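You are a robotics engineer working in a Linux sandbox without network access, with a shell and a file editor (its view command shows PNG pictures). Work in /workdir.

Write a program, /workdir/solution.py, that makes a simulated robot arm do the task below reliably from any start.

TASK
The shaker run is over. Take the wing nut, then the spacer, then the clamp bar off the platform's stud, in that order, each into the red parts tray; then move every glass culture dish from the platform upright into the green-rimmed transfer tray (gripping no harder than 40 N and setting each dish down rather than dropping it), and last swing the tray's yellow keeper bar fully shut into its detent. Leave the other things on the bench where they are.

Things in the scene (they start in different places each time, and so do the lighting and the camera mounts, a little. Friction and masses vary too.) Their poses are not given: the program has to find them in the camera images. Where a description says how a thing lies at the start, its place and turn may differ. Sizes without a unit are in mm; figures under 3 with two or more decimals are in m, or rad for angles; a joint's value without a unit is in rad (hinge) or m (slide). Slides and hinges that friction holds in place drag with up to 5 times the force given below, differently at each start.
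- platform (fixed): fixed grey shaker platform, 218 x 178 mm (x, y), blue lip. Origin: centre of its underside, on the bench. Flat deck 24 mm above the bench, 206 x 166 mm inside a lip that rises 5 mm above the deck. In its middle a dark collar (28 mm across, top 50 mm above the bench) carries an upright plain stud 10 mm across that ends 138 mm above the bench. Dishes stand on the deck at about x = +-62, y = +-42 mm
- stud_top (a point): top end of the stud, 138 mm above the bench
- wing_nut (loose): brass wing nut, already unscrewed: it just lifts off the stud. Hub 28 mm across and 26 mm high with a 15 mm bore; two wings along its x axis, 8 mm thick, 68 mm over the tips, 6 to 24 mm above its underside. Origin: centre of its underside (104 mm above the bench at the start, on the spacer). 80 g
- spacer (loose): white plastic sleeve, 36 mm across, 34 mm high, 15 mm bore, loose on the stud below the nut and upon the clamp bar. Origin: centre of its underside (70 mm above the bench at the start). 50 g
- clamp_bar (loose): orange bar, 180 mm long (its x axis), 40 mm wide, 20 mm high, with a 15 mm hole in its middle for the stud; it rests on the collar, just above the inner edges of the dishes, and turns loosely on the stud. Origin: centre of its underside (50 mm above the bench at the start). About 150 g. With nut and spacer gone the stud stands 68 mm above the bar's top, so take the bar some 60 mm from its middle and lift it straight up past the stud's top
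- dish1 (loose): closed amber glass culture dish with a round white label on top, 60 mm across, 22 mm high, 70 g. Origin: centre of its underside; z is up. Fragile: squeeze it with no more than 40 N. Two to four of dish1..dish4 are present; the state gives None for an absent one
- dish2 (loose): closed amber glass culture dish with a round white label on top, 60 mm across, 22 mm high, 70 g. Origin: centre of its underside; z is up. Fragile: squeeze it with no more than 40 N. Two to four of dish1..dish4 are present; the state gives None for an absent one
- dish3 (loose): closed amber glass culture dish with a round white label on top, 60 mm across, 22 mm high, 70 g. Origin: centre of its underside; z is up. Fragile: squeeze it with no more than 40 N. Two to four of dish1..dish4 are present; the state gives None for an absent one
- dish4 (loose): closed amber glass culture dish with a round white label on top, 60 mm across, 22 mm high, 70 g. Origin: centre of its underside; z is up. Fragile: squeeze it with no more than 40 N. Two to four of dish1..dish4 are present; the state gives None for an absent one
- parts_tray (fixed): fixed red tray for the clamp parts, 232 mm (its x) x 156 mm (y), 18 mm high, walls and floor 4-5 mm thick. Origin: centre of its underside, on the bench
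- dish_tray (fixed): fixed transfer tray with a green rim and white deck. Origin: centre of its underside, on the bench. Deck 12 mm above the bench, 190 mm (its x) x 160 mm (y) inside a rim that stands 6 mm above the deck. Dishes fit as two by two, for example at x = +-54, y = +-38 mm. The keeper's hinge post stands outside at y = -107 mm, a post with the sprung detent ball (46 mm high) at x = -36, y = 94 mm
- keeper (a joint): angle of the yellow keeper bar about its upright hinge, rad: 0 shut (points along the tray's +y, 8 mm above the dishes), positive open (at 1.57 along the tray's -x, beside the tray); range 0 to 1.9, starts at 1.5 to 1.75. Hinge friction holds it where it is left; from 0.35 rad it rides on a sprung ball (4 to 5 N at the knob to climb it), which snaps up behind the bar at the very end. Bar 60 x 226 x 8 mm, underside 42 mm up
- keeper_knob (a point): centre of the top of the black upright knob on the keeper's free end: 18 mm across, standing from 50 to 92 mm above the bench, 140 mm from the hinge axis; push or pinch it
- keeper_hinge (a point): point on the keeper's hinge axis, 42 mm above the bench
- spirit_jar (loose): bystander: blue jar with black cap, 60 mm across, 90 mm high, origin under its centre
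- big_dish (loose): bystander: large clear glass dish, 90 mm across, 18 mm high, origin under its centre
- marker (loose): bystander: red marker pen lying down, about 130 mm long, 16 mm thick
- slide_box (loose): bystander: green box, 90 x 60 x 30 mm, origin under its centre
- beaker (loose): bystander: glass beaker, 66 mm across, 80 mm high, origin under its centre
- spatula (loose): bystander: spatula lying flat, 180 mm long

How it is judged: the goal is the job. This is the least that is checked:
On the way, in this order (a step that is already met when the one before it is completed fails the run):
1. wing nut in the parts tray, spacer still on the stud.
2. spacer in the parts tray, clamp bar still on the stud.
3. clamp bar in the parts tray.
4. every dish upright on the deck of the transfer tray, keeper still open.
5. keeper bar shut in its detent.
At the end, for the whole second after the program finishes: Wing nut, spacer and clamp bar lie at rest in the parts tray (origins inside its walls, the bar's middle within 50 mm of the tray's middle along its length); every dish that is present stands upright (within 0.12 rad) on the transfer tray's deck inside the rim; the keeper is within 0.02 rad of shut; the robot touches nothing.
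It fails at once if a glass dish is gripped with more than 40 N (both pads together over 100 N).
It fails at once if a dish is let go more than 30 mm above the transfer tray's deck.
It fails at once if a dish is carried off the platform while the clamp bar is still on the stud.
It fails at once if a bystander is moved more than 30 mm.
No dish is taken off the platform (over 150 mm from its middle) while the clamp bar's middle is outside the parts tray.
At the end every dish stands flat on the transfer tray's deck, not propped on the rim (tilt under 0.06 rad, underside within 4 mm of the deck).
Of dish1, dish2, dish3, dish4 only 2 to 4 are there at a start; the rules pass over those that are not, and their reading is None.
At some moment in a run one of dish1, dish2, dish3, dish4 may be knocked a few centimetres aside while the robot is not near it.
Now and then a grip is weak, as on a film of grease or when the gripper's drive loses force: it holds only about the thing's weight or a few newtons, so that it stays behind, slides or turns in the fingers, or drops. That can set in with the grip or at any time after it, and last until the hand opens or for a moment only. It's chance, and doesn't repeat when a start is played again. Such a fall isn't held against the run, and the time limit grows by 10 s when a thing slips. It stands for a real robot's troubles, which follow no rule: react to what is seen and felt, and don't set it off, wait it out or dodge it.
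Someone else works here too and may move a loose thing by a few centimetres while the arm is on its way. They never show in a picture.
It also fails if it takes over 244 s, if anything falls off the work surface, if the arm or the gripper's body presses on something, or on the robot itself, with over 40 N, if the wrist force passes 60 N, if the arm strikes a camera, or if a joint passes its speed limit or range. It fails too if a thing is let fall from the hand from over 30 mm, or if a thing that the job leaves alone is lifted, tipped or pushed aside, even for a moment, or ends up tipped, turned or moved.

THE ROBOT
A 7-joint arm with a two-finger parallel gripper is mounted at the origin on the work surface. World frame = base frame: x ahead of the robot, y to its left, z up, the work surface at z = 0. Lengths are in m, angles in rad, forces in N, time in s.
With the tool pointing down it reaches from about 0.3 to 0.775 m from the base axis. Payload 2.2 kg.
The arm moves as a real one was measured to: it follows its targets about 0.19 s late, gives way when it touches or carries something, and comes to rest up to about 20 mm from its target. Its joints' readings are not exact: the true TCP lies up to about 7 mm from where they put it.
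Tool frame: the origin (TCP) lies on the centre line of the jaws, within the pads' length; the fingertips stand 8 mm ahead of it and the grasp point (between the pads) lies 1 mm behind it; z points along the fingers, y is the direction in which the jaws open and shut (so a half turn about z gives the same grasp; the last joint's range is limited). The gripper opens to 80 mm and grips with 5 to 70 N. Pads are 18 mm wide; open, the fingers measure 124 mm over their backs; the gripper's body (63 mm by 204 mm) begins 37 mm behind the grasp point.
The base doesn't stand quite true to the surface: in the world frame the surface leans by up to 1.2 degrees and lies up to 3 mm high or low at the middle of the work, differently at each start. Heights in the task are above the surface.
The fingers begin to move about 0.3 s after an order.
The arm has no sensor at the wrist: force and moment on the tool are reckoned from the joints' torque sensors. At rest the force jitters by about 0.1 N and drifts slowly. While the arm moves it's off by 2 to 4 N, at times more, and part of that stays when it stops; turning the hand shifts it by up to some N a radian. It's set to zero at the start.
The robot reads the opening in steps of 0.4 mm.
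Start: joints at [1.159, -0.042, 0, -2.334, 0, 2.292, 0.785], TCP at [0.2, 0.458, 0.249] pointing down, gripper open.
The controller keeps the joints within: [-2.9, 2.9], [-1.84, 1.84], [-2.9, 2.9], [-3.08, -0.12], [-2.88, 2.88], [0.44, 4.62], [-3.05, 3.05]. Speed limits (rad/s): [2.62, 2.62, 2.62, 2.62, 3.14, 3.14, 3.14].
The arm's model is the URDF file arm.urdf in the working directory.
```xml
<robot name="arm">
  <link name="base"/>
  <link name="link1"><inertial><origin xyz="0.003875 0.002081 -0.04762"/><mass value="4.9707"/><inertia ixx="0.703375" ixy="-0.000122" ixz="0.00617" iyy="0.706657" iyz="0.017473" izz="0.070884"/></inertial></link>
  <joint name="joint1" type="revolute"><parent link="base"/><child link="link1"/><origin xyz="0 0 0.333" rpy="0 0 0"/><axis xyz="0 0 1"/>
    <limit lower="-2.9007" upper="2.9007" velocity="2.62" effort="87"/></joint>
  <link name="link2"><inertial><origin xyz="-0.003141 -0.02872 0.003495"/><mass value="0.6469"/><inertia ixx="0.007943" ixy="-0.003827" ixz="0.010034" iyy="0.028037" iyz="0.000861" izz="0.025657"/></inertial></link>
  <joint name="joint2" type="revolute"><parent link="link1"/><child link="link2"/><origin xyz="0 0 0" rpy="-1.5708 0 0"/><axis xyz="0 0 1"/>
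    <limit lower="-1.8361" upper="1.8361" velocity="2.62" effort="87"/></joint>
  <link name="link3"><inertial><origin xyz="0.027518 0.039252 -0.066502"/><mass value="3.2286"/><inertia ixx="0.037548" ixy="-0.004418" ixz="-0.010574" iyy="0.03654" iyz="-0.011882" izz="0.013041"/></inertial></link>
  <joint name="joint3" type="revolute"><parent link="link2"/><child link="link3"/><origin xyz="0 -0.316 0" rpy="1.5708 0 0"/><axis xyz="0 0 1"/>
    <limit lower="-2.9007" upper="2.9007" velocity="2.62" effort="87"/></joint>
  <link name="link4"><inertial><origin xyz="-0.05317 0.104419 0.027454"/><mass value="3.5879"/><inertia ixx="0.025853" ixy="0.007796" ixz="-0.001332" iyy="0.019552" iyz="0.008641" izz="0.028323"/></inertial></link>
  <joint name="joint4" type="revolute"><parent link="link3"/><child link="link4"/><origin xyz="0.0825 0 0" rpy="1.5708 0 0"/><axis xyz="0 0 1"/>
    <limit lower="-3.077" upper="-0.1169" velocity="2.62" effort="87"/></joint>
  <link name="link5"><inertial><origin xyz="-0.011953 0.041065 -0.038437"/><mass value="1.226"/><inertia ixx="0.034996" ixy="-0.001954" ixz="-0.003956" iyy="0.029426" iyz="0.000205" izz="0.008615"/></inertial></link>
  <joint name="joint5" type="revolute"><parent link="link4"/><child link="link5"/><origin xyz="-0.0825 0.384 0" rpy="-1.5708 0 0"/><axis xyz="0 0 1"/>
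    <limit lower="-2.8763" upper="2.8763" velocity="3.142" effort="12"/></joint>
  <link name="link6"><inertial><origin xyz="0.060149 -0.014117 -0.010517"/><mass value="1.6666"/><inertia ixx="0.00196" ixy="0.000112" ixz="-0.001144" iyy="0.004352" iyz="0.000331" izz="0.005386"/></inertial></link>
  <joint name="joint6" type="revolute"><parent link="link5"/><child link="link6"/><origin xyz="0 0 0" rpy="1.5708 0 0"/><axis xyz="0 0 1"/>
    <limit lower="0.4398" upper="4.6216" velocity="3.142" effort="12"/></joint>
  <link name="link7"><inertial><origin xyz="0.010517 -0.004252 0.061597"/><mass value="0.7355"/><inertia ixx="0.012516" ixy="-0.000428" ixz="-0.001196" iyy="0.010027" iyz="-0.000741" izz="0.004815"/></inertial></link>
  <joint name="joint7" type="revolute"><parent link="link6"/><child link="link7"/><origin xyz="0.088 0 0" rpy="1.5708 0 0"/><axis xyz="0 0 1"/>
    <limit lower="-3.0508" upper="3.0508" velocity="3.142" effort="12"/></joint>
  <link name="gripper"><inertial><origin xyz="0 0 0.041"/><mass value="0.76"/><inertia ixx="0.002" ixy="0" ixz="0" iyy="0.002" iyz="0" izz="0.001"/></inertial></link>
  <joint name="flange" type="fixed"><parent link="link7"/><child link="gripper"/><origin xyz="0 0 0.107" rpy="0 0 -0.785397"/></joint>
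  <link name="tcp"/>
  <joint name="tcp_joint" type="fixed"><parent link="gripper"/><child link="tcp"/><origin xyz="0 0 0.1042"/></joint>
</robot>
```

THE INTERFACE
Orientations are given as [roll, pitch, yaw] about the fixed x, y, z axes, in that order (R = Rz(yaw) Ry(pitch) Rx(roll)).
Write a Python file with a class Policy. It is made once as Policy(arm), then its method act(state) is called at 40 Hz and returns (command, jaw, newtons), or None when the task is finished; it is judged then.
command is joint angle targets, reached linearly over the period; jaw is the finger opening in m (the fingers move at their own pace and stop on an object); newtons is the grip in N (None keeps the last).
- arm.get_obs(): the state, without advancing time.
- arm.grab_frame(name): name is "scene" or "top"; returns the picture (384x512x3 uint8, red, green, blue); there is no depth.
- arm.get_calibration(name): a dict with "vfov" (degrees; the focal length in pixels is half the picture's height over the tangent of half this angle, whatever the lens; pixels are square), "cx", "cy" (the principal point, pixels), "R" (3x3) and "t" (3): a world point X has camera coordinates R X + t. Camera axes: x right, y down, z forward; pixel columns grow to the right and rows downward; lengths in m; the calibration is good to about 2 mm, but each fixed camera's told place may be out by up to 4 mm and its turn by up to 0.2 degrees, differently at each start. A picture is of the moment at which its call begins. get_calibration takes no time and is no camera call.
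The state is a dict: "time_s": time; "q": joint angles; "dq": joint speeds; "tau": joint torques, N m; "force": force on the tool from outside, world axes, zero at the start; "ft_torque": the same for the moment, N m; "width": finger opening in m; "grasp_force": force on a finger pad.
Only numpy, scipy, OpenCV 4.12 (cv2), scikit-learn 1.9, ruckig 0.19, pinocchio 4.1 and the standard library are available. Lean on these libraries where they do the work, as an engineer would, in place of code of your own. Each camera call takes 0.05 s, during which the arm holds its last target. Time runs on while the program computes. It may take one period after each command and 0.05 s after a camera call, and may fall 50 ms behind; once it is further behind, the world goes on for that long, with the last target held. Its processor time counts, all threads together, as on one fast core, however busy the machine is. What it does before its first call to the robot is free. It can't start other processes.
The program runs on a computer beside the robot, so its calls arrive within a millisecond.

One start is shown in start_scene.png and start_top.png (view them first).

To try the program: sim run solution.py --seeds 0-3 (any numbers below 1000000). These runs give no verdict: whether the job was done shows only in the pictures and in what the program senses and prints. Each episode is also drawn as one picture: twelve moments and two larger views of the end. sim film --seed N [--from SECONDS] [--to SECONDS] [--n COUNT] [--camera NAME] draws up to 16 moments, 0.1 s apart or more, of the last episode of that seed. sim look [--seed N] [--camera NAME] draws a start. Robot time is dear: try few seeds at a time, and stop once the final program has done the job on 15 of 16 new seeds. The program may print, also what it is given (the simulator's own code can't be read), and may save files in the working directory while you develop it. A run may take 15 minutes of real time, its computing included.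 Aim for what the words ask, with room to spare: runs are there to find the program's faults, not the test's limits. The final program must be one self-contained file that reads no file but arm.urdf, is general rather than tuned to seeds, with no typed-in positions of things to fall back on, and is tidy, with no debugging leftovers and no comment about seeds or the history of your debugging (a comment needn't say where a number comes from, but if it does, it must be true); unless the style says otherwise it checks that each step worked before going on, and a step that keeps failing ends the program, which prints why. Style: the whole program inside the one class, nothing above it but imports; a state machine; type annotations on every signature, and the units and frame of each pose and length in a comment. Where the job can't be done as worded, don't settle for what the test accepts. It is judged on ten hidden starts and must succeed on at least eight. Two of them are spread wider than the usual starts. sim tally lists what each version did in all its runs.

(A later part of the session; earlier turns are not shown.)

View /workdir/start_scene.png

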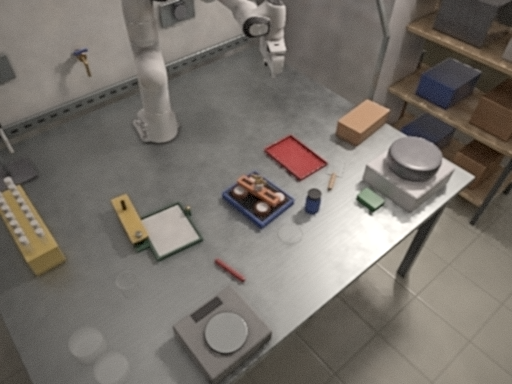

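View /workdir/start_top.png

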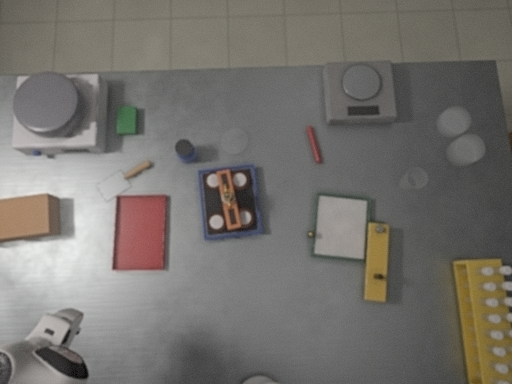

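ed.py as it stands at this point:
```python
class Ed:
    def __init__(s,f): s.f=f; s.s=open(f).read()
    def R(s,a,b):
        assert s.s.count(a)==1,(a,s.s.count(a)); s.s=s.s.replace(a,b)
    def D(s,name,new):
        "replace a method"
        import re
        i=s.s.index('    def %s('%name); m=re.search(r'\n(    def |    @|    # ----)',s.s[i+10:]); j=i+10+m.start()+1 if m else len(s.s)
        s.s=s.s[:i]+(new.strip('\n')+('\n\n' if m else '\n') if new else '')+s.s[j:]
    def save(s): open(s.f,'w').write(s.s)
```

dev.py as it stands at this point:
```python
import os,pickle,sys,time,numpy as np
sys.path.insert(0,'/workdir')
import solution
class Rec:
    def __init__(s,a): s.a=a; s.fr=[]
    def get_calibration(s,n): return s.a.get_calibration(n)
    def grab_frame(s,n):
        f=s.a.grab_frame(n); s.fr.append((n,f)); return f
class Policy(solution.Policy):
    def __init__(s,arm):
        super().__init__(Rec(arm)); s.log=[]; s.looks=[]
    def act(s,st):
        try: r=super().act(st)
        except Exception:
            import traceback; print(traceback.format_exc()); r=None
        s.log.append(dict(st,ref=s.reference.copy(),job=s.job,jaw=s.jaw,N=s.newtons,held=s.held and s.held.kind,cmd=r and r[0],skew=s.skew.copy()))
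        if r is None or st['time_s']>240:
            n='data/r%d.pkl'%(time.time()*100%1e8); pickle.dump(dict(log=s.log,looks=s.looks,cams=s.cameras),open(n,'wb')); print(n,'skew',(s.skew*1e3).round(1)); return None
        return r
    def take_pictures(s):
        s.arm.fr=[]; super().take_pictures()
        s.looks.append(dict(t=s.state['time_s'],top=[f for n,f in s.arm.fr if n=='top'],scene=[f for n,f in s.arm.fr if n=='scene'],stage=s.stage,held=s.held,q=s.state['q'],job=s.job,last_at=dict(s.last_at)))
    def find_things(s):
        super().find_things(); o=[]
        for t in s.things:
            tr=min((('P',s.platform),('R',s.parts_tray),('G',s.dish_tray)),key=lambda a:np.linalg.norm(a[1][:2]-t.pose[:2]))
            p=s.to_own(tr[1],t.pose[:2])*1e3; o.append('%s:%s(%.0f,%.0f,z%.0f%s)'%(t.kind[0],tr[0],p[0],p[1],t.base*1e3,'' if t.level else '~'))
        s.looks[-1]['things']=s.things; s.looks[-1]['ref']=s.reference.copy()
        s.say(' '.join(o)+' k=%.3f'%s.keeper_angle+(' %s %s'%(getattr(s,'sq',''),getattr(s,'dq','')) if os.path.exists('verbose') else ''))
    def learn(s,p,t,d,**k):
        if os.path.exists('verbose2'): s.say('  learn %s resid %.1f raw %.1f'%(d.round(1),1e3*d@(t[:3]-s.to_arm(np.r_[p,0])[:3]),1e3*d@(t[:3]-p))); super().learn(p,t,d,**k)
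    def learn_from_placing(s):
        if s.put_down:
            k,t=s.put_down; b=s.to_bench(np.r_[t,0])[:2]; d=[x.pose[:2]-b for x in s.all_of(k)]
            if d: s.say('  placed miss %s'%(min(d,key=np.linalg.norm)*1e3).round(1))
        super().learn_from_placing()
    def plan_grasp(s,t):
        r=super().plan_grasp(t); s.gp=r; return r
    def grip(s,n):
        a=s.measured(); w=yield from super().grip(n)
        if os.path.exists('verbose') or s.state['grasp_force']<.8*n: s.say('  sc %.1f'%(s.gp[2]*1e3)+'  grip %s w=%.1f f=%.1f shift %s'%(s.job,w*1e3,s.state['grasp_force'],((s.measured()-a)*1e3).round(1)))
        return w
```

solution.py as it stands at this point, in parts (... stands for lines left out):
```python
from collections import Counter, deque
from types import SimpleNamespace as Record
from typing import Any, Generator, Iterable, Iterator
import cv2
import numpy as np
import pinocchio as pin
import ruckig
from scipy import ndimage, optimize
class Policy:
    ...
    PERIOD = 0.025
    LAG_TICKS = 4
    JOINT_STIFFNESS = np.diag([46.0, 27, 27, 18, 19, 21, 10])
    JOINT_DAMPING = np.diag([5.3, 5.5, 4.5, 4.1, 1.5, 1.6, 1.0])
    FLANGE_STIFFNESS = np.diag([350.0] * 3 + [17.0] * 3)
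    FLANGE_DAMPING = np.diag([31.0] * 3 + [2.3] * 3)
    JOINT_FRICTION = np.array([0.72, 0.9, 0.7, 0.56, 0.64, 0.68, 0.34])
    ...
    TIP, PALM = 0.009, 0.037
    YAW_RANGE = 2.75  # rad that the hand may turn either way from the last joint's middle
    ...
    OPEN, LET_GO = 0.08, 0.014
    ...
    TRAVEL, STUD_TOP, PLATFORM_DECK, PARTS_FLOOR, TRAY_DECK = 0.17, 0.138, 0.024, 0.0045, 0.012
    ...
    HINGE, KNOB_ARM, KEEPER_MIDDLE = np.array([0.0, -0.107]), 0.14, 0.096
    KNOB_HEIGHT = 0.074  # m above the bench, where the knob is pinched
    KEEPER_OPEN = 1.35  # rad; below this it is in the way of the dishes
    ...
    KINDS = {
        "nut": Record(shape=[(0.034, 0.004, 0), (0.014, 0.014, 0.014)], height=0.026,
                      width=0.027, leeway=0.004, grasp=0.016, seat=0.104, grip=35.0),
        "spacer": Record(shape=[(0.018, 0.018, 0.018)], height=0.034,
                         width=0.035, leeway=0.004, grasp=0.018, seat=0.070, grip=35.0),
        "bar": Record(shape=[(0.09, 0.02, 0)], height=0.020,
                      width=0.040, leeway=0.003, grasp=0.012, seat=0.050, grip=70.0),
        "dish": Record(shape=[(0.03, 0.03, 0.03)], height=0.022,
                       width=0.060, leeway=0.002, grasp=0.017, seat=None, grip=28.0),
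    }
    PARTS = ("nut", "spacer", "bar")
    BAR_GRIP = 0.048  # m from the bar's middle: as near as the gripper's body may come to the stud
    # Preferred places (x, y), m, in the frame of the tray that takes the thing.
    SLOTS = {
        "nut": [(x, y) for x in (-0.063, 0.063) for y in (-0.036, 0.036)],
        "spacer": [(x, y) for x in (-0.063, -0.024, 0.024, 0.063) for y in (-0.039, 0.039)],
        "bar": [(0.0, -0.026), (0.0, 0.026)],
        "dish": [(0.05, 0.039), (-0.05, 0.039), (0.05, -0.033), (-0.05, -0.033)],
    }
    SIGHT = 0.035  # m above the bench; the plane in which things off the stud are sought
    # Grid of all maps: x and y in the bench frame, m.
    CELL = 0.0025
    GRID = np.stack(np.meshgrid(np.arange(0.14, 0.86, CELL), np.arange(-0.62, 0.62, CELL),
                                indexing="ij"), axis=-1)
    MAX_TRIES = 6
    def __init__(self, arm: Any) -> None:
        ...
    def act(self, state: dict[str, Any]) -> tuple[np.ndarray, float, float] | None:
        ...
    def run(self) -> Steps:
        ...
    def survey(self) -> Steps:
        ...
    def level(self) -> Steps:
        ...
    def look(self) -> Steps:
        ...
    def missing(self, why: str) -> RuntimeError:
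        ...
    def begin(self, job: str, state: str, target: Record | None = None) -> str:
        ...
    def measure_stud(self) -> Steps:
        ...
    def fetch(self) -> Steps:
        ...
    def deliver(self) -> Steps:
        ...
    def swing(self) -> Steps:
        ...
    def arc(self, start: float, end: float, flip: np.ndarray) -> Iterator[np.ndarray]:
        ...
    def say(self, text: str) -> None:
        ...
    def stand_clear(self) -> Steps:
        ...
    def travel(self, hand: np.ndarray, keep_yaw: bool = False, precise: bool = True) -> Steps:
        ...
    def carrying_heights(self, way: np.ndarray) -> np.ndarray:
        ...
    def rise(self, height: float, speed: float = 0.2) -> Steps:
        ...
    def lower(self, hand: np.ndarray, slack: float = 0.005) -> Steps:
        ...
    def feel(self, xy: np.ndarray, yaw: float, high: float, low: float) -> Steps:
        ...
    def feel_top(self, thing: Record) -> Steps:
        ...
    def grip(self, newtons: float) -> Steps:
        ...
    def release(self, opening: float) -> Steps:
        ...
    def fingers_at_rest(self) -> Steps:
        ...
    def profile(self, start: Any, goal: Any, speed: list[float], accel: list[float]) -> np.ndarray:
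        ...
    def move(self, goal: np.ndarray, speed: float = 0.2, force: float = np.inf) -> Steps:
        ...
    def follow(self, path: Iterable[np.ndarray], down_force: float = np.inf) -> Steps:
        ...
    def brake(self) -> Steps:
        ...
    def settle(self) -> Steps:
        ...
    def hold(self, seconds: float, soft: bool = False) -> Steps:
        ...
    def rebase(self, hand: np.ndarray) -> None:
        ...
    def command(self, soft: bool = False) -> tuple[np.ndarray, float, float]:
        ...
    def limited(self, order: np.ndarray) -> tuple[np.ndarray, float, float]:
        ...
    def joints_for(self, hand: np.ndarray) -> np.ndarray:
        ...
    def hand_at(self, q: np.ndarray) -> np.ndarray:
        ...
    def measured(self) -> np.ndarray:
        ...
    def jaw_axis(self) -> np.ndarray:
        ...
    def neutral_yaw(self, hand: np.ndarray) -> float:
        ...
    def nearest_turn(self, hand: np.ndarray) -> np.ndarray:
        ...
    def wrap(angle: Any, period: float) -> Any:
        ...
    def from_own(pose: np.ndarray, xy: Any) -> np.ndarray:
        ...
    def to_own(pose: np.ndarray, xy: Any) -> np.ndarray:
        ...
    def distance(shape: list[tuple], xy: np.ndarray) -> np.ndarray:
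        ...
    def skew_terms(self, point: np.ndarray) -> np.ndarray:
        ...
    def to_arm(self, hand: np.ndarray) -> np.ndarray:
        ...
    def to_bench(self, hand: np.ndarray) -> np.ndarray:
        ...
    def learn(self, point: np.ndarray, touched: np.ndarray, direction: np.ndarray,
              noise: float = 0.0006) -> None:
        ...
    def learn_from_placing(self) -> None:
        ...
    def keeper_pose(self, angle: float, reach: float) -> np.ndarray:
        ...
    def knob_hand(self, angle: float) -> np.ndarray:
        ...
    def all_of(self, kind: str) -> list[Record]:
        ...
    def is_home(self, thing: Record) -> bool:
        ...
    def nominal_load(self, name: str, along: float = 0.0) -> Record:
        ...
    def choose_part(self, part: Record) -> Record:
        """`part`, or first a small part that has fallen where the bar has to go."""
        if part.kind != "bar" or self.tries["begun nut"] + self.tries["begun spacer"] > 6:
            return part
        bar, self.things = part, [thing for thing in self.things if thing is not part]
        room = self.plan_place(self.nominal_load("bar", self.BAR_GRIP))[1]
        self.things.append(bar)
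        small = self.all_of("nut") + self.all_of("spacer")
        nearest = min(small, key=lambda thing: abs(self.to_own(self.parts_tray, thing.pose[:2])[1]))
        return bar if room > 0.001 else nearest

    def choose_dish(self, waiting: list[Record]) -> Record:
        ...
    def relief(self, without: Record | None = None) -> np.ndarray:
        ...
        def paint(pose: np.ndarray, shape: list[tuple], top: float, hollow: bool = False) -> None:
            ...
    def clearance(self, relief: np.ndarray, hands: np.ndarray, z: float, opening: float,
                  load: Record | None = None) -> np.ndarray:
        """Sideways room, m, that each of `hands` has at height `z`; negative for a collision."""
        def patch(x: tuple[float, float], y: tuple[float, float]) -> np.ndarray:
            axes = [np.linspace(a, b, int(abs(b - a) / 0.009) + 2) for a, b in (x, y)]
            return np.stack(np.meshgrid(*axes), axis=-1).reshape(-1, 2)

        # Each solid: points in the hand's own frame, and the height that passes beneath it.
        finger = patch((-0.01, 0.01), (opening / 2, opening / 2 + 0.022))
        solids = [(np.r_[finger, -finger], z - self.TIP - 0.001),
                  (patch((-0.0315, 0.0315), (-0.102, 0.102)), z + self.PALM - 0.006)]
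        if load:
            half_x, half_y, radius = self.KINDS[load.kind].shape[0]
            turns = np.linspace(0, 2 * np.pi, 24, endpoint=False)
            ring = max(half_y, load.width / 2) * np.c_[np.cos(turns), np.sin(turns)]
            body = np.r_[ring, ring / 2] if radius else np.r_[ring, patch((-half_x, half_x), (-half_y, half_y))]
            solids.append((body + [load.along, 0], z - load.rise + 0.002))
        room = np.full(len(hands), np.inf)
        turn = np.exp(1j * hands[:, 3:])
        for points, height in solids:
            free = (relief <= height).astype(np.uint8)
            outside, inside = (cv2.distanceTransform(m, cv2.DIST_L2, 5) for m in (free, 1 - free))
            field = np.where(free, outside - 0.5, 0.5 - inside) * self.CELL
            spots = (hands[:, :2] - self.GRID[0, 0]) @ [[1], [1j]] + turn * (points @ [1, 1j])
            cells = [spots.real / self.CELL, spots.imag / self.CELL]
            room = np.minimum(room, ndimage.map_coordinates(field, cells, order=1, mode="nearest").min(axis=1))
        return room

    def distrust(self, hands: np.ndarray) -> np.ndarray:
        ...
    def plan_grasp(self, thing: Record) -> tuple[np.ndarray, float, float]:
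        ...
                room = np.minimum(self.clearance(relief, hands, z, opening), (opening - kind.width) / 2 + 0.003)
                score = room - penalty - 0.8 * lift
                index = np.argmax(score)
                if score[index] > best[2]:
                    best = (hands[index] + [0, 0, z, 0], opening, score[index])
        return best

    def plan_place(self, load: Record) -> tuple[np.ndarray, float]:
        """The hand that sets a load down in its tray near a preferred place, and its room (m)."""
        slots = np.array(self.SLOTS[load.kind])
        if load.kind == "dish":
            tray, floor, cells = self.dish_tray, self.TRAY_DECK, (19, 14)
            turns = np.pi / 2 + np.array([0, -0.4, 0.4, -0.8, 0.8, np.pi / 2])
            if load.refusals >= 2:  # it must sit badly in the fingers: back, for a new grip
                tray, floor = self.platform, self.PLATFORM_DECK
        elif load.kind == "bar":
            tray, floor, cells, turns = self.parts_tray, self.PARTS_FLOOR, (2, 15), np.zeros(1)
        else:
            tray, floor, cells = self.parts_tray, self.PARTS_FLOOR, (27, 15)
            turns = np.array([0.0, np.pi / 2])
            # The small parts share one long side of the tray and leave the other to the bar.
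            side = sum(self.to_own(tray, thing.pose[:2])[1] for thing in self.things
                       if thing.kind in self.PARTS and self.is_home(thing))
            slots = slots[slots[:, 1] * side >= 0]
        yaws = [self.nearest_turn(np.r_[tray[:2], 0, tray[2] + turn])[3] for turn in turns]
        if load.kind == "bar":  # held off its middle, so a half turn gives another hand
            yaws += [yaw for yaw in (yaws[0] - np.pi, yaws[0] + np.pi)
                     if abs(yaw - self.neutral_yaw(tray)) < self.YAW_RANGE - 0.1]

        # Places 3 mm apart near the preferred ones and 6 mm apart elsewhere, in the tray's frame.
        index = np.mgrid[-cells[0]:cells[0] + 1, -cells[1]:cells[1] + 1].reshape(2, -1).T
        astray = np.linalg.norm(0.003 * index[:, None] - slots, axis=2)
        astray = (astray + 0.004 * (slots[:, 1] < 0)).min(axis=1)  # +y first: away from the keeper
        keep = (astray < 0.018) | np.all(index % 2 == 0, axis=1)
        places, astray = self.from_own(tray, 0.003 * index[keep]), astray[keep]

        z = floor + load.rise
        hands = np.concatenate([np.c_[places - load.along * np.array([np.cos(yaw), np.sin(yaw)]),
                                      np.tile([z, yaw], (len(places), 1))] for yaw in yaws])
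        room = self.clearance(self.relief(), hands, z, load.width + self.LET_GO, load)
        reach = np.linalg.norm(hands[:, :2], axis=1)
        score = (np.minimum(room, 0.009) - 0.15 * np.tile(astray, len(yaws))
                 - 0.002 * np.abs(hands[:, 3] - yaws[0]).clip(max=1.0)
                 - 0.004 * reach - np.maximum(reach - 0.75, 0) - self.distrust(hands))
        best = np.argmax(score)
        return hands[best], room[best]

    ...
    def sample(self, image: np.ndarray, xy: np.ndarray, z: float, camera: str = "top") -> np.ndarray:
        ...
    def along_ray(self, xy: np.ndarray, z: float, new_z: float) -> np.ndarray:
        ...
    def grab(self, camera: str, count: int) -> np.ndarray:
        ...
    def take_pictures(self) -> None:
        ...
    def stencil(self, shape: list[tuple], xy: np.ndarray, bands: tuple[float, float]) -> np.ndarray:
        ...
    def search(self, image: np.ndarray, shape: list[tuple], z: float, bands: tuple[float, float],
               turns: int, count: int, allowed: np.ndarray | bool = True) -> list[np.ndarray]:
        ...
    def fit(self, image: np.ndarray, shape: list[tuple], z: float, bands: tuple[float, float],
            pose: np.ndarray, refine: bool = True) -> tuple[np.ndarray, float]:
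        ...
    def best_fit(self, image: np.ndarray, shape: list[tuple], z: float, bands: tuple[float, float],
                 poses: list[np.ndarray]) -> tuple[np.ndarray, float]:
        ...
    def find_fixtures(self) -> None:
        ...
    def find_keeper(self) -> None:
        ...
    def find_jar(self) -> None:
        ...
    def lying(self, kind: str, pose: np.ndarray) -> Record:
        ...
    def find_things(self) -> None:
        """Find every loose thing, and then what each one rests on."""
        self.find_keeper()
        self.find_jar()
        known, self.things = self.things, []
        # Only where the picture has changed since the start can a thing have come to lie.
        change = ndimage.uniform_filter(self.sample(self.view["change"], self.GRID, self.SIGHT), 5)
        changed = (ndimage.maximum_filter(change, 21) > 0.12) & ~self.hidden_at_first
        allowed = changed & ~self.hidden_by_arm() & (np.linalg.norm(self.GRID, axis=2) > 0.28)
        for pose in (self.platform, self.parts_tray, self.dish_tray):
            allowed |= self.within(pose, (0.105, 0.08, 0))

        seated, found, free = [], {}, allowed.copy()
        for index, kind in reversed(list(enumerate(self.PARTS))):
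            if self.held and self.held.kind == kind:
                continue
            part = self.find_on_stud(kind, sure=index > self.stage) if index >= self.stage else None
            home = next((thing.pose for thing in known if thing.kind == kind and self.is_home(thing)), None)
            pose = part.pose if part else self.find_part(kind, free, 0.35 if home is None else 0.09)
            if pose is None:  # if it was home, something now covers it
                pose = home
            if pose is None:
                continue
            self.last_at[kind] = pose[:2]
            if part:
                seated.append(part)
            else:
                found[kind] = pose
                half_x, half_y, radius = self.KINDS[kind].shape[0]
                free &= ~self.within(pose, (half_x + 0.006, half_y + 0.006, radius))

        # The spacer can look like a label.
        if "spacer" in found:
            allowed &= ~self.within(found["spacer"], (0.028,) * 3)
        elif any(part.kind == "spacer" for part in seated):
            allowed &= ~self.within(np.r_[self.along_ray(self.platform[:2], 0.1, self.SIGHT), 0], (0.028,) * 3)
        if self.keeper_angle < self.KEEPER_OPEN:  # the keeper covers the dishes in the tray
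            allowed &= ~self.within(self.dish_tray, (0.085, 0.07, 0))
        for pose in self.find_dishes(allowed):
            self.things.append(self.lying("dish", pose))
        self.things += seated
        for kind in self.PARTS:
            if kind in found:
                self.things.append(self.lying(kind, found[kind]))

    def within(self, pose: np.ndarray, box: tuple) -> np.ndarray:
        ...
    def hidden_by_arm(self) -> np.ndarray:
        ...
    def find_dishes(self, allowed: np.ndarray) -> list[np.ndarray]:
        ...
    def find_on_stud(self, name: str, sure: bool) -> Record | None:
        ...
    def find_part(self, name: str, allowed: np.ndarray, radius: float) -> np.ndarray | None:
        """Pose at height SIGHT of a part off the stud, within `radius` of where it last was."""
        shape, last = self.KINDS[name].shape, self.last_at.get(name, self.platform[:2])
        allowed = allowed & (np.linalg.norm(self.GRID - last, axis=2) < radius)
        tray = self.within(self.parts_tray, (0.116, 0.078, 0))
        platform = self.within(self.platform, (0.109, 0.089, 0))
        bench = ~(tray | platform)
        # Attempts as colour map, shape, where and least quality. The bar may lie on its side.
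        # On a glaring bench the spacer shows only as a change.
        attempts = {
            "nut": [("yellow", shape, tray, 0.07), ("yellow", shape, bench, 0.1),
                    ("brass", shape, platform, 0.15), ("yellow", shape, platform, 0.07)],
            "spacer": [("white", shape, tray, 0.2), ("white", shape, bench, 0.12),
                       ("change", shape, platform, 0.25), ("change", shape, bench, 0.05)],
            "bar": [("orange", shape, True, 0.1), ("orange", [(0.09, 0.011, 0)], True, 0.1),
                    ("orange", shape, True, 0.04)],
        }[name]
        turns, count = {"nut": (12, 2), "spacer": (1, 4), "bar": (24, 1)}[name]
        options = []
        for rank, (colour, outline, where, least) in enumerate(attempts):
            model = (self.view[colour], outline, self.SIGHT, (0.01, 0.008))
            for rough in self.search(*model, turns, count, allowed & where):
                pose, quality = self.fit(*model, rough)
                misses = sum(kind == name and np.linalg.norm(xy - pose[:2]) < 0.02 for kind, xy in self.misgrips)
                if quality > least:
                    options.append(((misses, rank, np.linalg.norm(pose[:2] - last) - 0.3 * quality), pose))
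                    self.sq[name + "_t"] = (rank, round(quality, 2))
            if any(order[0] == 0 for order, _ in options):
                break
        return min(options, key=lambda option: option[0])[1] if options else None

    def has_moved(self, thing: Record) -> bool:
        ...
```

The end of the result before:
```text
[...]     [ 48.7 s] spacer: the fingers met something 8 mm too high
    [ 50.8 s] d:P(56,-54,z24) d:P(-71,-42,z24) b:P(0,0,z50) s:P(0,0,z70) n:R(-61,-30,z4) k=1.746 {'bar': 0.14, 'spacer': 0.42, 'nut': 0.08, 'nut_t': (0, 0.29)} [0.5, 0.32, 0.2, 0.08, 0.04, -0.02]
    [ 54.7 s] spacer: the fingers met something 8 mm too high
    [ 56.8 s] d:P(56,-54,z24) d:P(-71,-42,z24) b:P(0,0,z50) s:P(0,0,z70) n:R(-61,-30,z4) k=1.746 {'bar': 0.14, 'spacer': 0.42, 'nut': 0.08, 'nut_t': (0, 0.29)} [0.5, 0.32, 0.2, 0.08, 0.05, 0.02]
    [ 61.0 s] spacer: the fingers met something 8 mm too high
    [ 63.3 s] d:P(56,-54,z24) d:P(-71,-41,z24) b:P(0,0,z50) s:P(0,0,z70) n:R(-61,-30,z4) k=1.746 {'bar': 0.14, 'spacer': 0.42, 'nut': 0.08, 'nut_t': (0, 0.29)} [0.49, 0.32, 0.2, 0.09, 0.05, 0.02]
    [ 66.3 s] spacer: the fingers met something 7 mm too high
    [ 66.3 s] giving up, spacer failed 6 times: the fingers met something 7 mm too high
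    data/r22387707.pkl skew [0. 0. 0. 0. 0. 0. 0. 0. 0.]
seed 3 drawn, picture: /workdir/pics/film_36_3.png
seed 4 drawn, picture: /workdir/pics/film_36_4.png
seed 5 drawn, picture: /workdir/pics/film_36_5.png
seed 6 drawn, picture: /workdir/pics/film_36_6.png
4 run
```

```bash
cd /workdir; python - <<'E'
from ed import Ed
e=Ed('solution.py');R,D=e.R,e.D
R('''        finger = patch((-0.01, 0.01), (opening / 2, opening / 2 + 0.022))
        solids = [(np.r_[finger, -finger], z - self.TIP - 0.001),
''','''        tip, finger = (patch((-0.01, 0.01), (opening / 2, opening / 2 + thick)) for thick in (0.016, 0.022))
        solids = [(np.r_[tip, -tip], z - self.TIP - 0.001), (np.r_[finger, -finger], z + 0.006),
''')
R('''        if part.kind != "bar" or self.tries["begun nut"] + self.tries["begun spacer"] > 6:
            return part
        bar, self.things = part, [thing for thing in self.things if thing is not part]
        room = self.plan_place(self.nominal_load("bar", self.BAR_GRIP))[1]
        self.things.append(bar)
        small = self.all_of("nut") + self.all_of("spacer")
        nearest = min(small, key=lambda thing: abs(self.to_own(self.parts_tray, thing.pose[:2])[1]))
        return bar if room > 0.001 else nearest
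''','''        if part.kind != "bar" or self.tries["tidying"] >= 2:
            return part
        if self.plan_place(self.nominal_load("bar", self.BAR_GRIP), without=part)[1] > 0:
            return part
        self.tries["tidying"] += 1
        return min(self.all_of("nut") + self.all_of("spacer"),
                   key=lambda thing: abs(self.to_own(self.parts_tray, thing.pose[:2])[1]))
''')
R("def plan_place(self, load: Record)","def plan_place(self, load: Record, without: Record | None = None)")
R("self.clearance(self.relief(), hands, z, load.width","self.clearance(self.relief(without), hands, z, load.width")
R('''        for index, kind in reversed(list(enumerate(self.PARTS))):
            if self.held and self.held.kind == kind:
                continue
''','''        for kind in ("bar", "nut", "spacer"):  # each is ruled out as a place for the next
            if self.held and self.held.kind == kind:
                continue
            index = self.PARTS.index(kind)
''')
R('("yellow", shape, tray, 0.07)','("yellow", shape, tray, 0.1)')
R("for x in (-0.063, -0.024, 0.024, 0.063) for y in (-0.039, 0.039)","for x in (-0.072, -0.024, 0.024, 0.072) for y in (-0.042, 0.042)")
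R("for x in (-0.063, 0.063) for y in (-0.036, 0.036)","for x in (-0.066, 0.066) for y in (-0.036, 0.036)")
R("[(0.0, -0.026), (0.0, 0.026)]","[(0.0, -0.024), (0.0, 0.024)]")
e.save()
e=Ed('dev.py');e.R("); super().learn(p,t,d,**k)",")\n        super().learn(p,t,d,**k)")
e.R("if os.path.exists('verbose') else ''","if os.path.exists('verbose2') else ' '+str(s.dq[:5])")
e.R("    def grip(s,n):","""    def plan_place(s,l,without=None):
        r=super().plan_place(l,without)
        if s.held and r[1]<.005: s.say('  place room %.1f'%(r[1]*1e3))
        return r
    def grip(s,n):""")
e.save()
E
sim run dev.py --seeds 6-9 | cut -c1-200
```

```text
seed 6: ran (122.19 s, 5.29 s of it while the program computed)
  peaks (forces smoothed over 0.04 s; joint_speed as a share of its limit): {'wrist_N': 14.18, 'joint_speed': 0.65}; upsets: ['dish1 knocked at 20.3 s']
  printed:
    [ 13.7 s] d:P(57,-41,z24) d:P(-70,-42,z24) d:P(63,40,z24) b:P(0,0,z50) n:P(0,0,z104) s:P(0,0,z70) k=1.745 [0.49, 0.4, 0.31, 0.1, 0.05]
    [ 18.3 s]   sc 21.0  grip nut w=26.1 f=35.0 shift [-0.  -0.  -0.1 -0. ]
    [ 26.1 s] d:P(-71,-41,z24) d:P(56,-54,z24) b:P(0,0,z50) s:P(0,0,z70) n:R(-61,28,z4) k=1.745 [0.42, 0.39, 0.23, 0.05, 0.02]
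    [ 30.5 s]   sc 21.0  grip measuring the stud w=9.4 f=40.1 shift [10.   0.1 -0.  -6. ]
    [ 33.9 s]   sc 21.0  grip measuring the stud w=9.4 f=40.0 shift [ 0.4 -2.8 -0.3 -1.9]
    [ 40.6 s]   sc -0.7  grip spacer w=34.4 f=35.0 shift [0. 0. 0. 0.]
    [ 48.9 s] d:P(-71,-41,z24) d:P(56,-54,z24) b:P(0,0,z50) n:R(-60,28,z4) s:R(28,44,z4) k=1.746 [0.42, 0.4, 0.22, 0.05, 0.04]
    [ 48.9 s]   placed miss [3.3 1.7]
    [ 54.6 s]   sc 6.8  grip bar w=39.5 f=69.9 shift [ 0.  0. -0. -0.]
    [ 64.1 s] d:P(60,18,z24) d:P(56,-53,z24) d:P(-71,-40,z24) n:R(-60,28,z4) s:R(28,44,z4) b:R(9,-24,z4) k=1.745 [0.59, 0.57, 0.57, 0.08, 0.05]
    [ 70.2 s]   sc 13.0  grip dish 1 w=59.4 f=28.0 shift [-0.  -0.  -0.1  0. ]
    [ 78.4 s] d:G(-47,34,z12) d:P(60,18,z24) d:P(57,-53,z24) n:R(-60,28,z4) s:R(28,44,z4) b:R(9,-24,z4) k=1.745 [0.57, 0.57, 0.29, 0.07, 0.04]
    [ 78.4 s]   placed miss [ 0.5 -5.6]
    [ 83.7 s]   sc 12.6  grip dish 2 w=59.4 f=28.0 shift [-0.   0.  -0.1  0.1]
    [ 91.9 s] d:G(53,40,z12) d:G(-47,34,z12) d:P(56,-53,z24) n:R(-60,28,z4) s:R(28,44,z4) b:R(9,-24,z4) k=1.745 [0.57, 0.28, 0.27, 0.07, 0.04]
    [ 91.9 s]   placed miss [0.4 0.4]
    [ 97.6 s]   sc 13.0  grip dish 3 w=59.4 f=28.0 shift [-0.   0.  -0.1  0. ]
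    [106.0 s] d:G(-49,-38,z12) d:G(53,39,z12) d:G(-47,34,z12) n:R(-60,28,z4) s:R(28,44,z4) b:R(9,-24,z4) k=1.745 [0.29, 0.27, 0.26, 0.07, 0.05]
    [106.0 s]   placed miss [-0.1 -1.6]
    [111.0 s]   sc 13.0  grip shutting the keeper w=17.4 f=40.0 shift [-0.  -0.1 -0.  -0.2]
    [120.1 s] n:R(-60,28,z4) s:R(28,44,z4) b:R(9,-24,z4) k=-0.007 [0.07, 0.04, 0.02, 0.02, 0.02]
    [120.1 s] done: 3 dishes moved, keeper at -0.007 rad
    data/r22417693.pkl skew [  6.1  -3.3  10.8   1.  -10.9  -5.5   7.5  -9.7   4.3]
seed 7: ran (138.95 s, 6.6 s of it while the program computed)
  peaks (forces smoothed over 0.04 s; joint_speed as a share of its limit): {'wrist_N': 22.88, 'joint_speed': 0.69}; upsets: ['dish2 knocked at 27.1 s']
  printed:
    [ 13.3 s] d:P(-68,-41,z24) d:P(60,-41,z24) d:P(-66,45,z24) b:P(0,0,z50) n:P(0,0,z104) s:P(0,0,z70) k=1.616 [0.73, 0.52, 0.34, 0.1, 0.03]
    [ 18.2 s]   sc 20.9  grip nut w=26.4 f=35.0 shift [-0.  -0.  -0.1  0. ]
    [ 25.8 s] d:P(-68,-40,z24) d:P(60,-41,z24) d:P(-66,45,z24) b:P(0,0,z50) s:P(0,0,z70) n:R(-66,26,z4) k=1.616 [0.73, 0.52, 0.34, 0.14, 0.05]
    [ 30.7 s]   sc 20.9  grip measuring the stud w=9.4 f=40.0 shift [ 4.8 -1.2 -0.1 -2.6]
    [ 34.2 s]   sc 20.9  grip measuring the stud w=9.4 f=40.0 shift [-0.2 -0.6 -0.1  0.9]
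    [ 41.7 s]   sc -1.5  grip spacer w=34.4 f=35.0 shift [0.  0.3 0.  0.3]
    [ 49.8 s] d:P(-68,-40,z24) d:P(-66,45,z24) b:P(0,0,z50) n:R(-66,26,z4) s:R(25,41,z4) k=1.617 [0.73, 0.34, 0.22, 0.22, 0.1]
    [ 49.8 s]   placed miss [ 0.4 -1.3]
    [ 55.6 s]   sc 6.7  grip bar w=39.5 f=69.8 shift [ 0.   0.  -0.   0.1]
    [ 66.4 s] d:P(61,41,z24) d:P(-68,-39,z24) d:P(-66,45,z24) d:P(70,-19,z24) n:R(-66,26,z4) s:R(25,41,z4) b:R(7,-25,z4) k=1.617 [0.76, 0.74, 0.73, 0.73, 0.07]
    [ 72.8 s]   sc 13.0  grip dish 1 w=59.4 f=28.0 shift [-0.1 -0.  -0.2 -0.1]
    [ 81.1 s] d:G(-49,40,z12) d:P(-66,45,z24) d:P(61,41,z24) d:P(70,-19,z24) n:R(-66,26,z4) s:R(25,41,z4) b:R(7,-25,z4) k=1.617 [0.76, 0.74, 0.73, 0.42, 0.06]
    [ 81.1 s]   placed miss [1.2 1.1]
    [ 87.4 s]   sc 13.0  grip dish 2 w=59.4 f=28.0 shift [-0.1  0.  -0.2 -0. ]
    [ 95.1 s] d:G(-48,40,z12) d:G(53,40,z12) d:P(61,41,z24) d:P(70,-19,z24) n:R(-66,26,z4) s:R(25,41,z4) b:R(7,-25,z4) k=1.616 [0.76, 0.73, 0.43, 0.42, 0.06]
    [ 95.1 s]   placed miss [0.8 1.5]
    [101.2 s]   sc 12.6  grip dish 3 w=59.4 f=28.0 shift [-0.  -0.  -0.1 -0.2]
    [109.3 s] d:G(-49,-31,z12) d:G(-48,40,z12) d:G(53,40,z12) d:P(61,41,z24) n:R(-66,26,z4) s:R(25,41,z4) b:R(7,-25,z4) k=1.616 [0.74, 0.42, 0.42, 0.41, 0.07]
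    [109.3 s]   placed miss [1.  2.4]
    [114.9 s]   sc 13.0  grip dish 4 w=59.4 f=28.0 shift [-0.   0.  -0.1  0. ]
    [123.0 s] d:G(-49,-31,z12) d:G(-49,40,z12) d:G(53,40,z12) d:G(52,-32,z12) n:R(-66,26,z4) s:R(25,41,z4) b:R(7,-25,z4) k=1.617 [0.46, 0.42, 0.42, 0.4, 0.07]
    [123.0 s]   placed miss [0.8 1.3]
    [129.0 s]   sc 13.0  grip shutting the keeper w=17.4 f=40.0 shift [ 0.   0.  -0.1  0.1]
    [136.9 s] n:R(-66,26,z4) s:R(25,41,z4) b:R(7,-25,z4) k=-0.003 [0.09, 0.07, 0.06, 0.02, 0.0]
    [136.9 s] done: 4 dishes moved, keeper at -0.003 rad
    data/r22418690.pkl skew [ 4.1  2.2  3.3 -2.8  0.8  6.8  4.9  3.4 16.2]
seed 8: ran (147.77 s, 7.67 s of it while the program computed)
  peaks (forces smoothed over 0.04 s; joint_speed as a share of its limit): {'wrist_N': 23.9, 'joint_speed': 0.72}; upsets: ['dish4 knocked at 19.0 s']
  printed:
    [ 12.3 s] d:P(-68,-38,z24) d:P(61,45,z24) d:P(-59,44,z24) b:P(0,0,z50) n:P(0,0,z104) s:P(0,0,z70) k=1.562 [0.53, 0.32, 0.26, 0.23, 0.05]
    [ 16.9 s]   sc 20.5  grip nut w=26.4 f=35.0 shift [ 1.9  0.7  0.7 -0.3]
    [ 24.4 s] d:P(58,-42,z24) d:P(-60,-38,z24) d:P(61,45,z24) d:P(-59,44,z24) b:P(0,0,z50) s:P(0,0,z70) n:R(-65,27,z4) k=1.561 [0.62, 0.32, 0.27, 0.25, 0.05]
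    [ 28.7 s]   sc 20.5  grip measuring the stud w=9.4 f=40.0 shift [ 0.7 -2.1 -0.2 -3.1]
    [ 32.2 s]   sc 20.5  grip measuring the stud w=9.4 f=40.0 shift [2.4 0.8 0.1 1.1]
    [ 40.6 s]   sc -1.5  grip spacer w=34.8 f=35.0 shift [0. 0. 0. 0.]
    [ 48.3 s] d:P(59,-42,z24) d:P(-60,-37,z24) d:P(61,45,z24) d:P(-59,44,z24) b:P(0,0,z50) n:R(-65,28,z4) s:R(26,43,z4) k=1.562 [0.61, 0.31, 0.28, 0.24, 0.04]
    [ 48.3 s]   placed miss [1.  0.6]
    [ 53.4 s]   sc 6.9  grip bar w=39.5 f=69.7 shift [-0.  -0.  -0.1 -0. ]
    [ 63.9 s] d:P(61,43,z24) d:P(58,-41,z24) d:P(-60,-38,z24) d:P(-59,43,z24) n:R(-65,27,z4) s:R(26,43,z4) b:R(6,-25,z4) k=1.561 [0.63, 0.6, 0.47, 0.45, 0.09]
    [ 69.0 s]   sc 12.7  grip dish 1 w=59.4 f=28.0 shift [-0.  -0.  -0.1  0. ]
    [ 77.4 s] d:G(-49,41,z12) d:P(58,-41,z24) d:P(-59,43,z24) d:P(-60,-38,z24) n:R(-65,27,z4) s:R(26,43,z4) b:R(6,-25,z4) k=1.562 [0.62, 0.6, 0.5, 0.36, 0.07]
    [ 77.4 s]   placed miss [0.3 1.7]
    [ 83.4 s]   sc 13.0  grip dish 2 w=59.7 f=4.9 shift [-0.  -0.  -0.1  0. ]
    [ 83.4 s] dish 2: the grip is weak, gripping again
    [ 84.9 s]   sc 13.0  grip dish 2 w=59.4 f=28.0 shift [-0.  0. -0.  0.]
    [ 86.1 s] dish 2: it slipped out of the fingers
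    [ 87.9 s] d:G(-50,41,z12) d:P(-60,-38,z24) d:P(53,-43,z24) d:P(-59,43,z24) n:R(-65,27,z4) s:R(26,43,z4) b:R(6,-25,z4) k=1.561 [0.72, 0.71, 0.7, 0.35, 0.08]
    [ 94.0 s]   sc 13.0  grip dish 2 w=59.4 f=28.0 shift [-0.1  0.2 -0.1  0.2]
    [102.7 s] d:G(53,40,z12) d:G(-49,41,z12) d:P(53,-43,z24) d:P(-59,43,z24) n:R(-65,27,z4) s:R(26,43,z4) b:R(6,-25,z4) k=1.562 [0.6, 0.51, 0.35, 0.34, 0.08]
    [102.7 s]   placed miss [-0.1  0.7]
    [108.4 s]   sc 13.0  grip dish 3 w=59.4 f=28.0 shift [-0.  -0.  -0.1  0.1]
    [116.9 s] d:G(53,40,z12) d:G(-50,41,z12) d:G(-49,-33,z12) d:P(53,-43,z24) n:R(-65,27,z4) s:R(26,43,z4) b:R(6,-25,z4) k=1.563 [0.51, 0.4, 0.35, 0.34, 0.11]
    [116.9 s]   placed miss [-0.1 -0. ]
    [122.2 s]   sc 13.0  grip dish 4 w=59.4 f=28.0 shift [-0.   0.  -0.1  0.1]
    [130.9 s] d:G(53,40,z12) d:G(-50,41,z12) d:G(52,-31,z12) d:G(-49,-33,z12) n:R(-65,28,z4) s:R(26,43,z4) b:R(6,-25,z4) k=1.562 [0.39, 0.36, 0.35, 0.34, 0.1]
    [130.9 s]   placed miss [0.6 2. ]
    [137.2 s]   sc 13.0  grip shutting the keeper w=17.4 f=40.0 shift [ 0.1 -0.1 -0.  -0. ]
    [145.6 s] n:R(-65,27,z4) s:R(26,43,z4) b:R(6,-25,z4) k=0.010 [0.08, 0.07, 0.06, 0.06, 0.05]
    [145.6 s] done: 4 dishes moved, keeper at 0.010 rad
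    data/r22421017.pkl skew [  2.6  -1.2   3.9  -1.3  -0.6   5.4   3.6 -11.9  -1.3]
seed 9: ran (120.58 s, 5.33 s of it while the program computed)
  peaks (forces smoothed over 0.04 s; joint_speed as a share of its limit): {'wrist_N': 20.04, 'joint_speed': 0.63}; upsets: ['dish4 knocked at 43.5 s']
  printed:
    [ 12.8 s] d:P(59,42,z24) d:P(-62,44,z24) b:P(0,0,z50) n:P(0,0,z104) s:P(0,0,z70) k=1.711 [0.62, 0.34, 0.21, 0.02, -0.01]
    [ 17.1 s]   sc 20.2  grip nut w=26.4 f=35.0 shift [-0.  -0.  -0.1  0. ]
    [ 24.9 s] d:P(59,42,z24) d:P(-62,44,z24) b:P(0,0,z50) s:P(0,0,z70) n:R(-68,28,z4) k=1.712 [0.62, 0.37, 0.21, 0.11, 0.04]
    [ 30.2 s]   sc 20.2  grip measuring the stud w=9.4 f=40.0 shift [ 0.1 -2.9 -0.3 -3.2]
    [ 33.6 s]   sc 20.2  grip measuring the stud w=9.4 f=40.0 shift [0.3 0.  0.  1.6]
    [ 40.5 s]   sc -0.8  grip spacer w=35.8 f=35.0 shift [ 0.1  0.   0.1 -0.1]
    [ 49.0 s] d:P(37,43,z24) d:P(-62,44,z24) b:P(0,0,z50) n:R(-68,28,z4) s:R(26,41,z4) k=1.712 [0.62, 0.43, 0.21, 0.07, 0.06]
    [ 49.0 s]   placed miss [ 0.7 -1.6]
    [ 54.7 s]   sc 7.5  grip bar w=39.5 f=69.9 shift [-0.   0.  -0.1 -0. ]
    [ 63.4 s] d:P(-58,-41,z24) d:P(37,41,z24) d:P(-62,43,z24) n:R(-68,28,z4) s:R(26,40,z4) b:R(7,-25,z4) k=1.711 [0.74, 0.74, 0.72, 0.14, 0.12]
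    [ 69.8 s]   sc 12.9  grip dish 1 w=59.4 f=28.0 shift [-0.  -0.  -0.1  0. ]
    [ 77.6 s] d:G(-47,39,z12) d:P(-58,-41,z24) d:P(-62,43,z24) n:R(-68,28,z4) s:R(26,41,z4) b:R(7,-25,z4) k=1.710 [0.74, 0.72, 0.49, 0.12, 0.1]
    [ 77.6 s]   placed miss [ 2.1 -0.9]
    [ 83.5 s]   sc 12.8  grip dish 2 w=59.4 f=28.0 shift [-0.  -0.  -0.1  0. ]
    [ 91.9 s] d:G(54,42,z12) d:G(-47,39,z12) d:P(-58,-41,z24) n:R(-68,28,z4) s:R(26,41,z4) b:R(7,-25,z4) k=1.711 [0.72, 0.49, 0.48, 0.11, 0.11]
    [ 91.9 s]   placed miss [1.7 2.7]
    [ 96.7 s]   sc 12.9  grip dish 3 w=59.4 f=28.0 shift [-0.  -0.  -0.1  0. ]
    [104.2 s] d:G(54,42,z12) d:G(-49,-34,z12) d:G(-47,39,z12) n:R(-68,28,z4) s:R(26,41,z4) b:R(7,-25,z4) k=1.711 [0.49, 0.48, 0.48, 0.13, 0.1]
    [104.2 s]   placed miss [ 0.6 -0.9]
    [109.4 s]   sc 12.9  grip shutting the keeper w=17.4 f=40.0 shift [ 0.1 -0.  -0.  -0. ]
    [118.4 s] n:R(-68,28,z4) s:R(26,41,z4) b:R(7,-25,z4) k=-0.001 [0.1, 0.1, 0.09, 0.06, 0.06]
    [118.4 s] done: 3 dishes moved, keeper at -0.001 rad
    data/r22416875.pkl skew [-1.5  0.4  3.6 -3.  -4.9  4.   4.2 -8.7 -6.4]
seed 6 drawn, picture: /workdir/pics/film_40_6.png
seed 7 drawn, picture: /workdir/pics/film_40_7.png
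seed 8 drawn, picture: /workdir/pics/film_40_8.png
seed 9 drawn, picture: /workdir/pics/film_40_9.png
4 run
```

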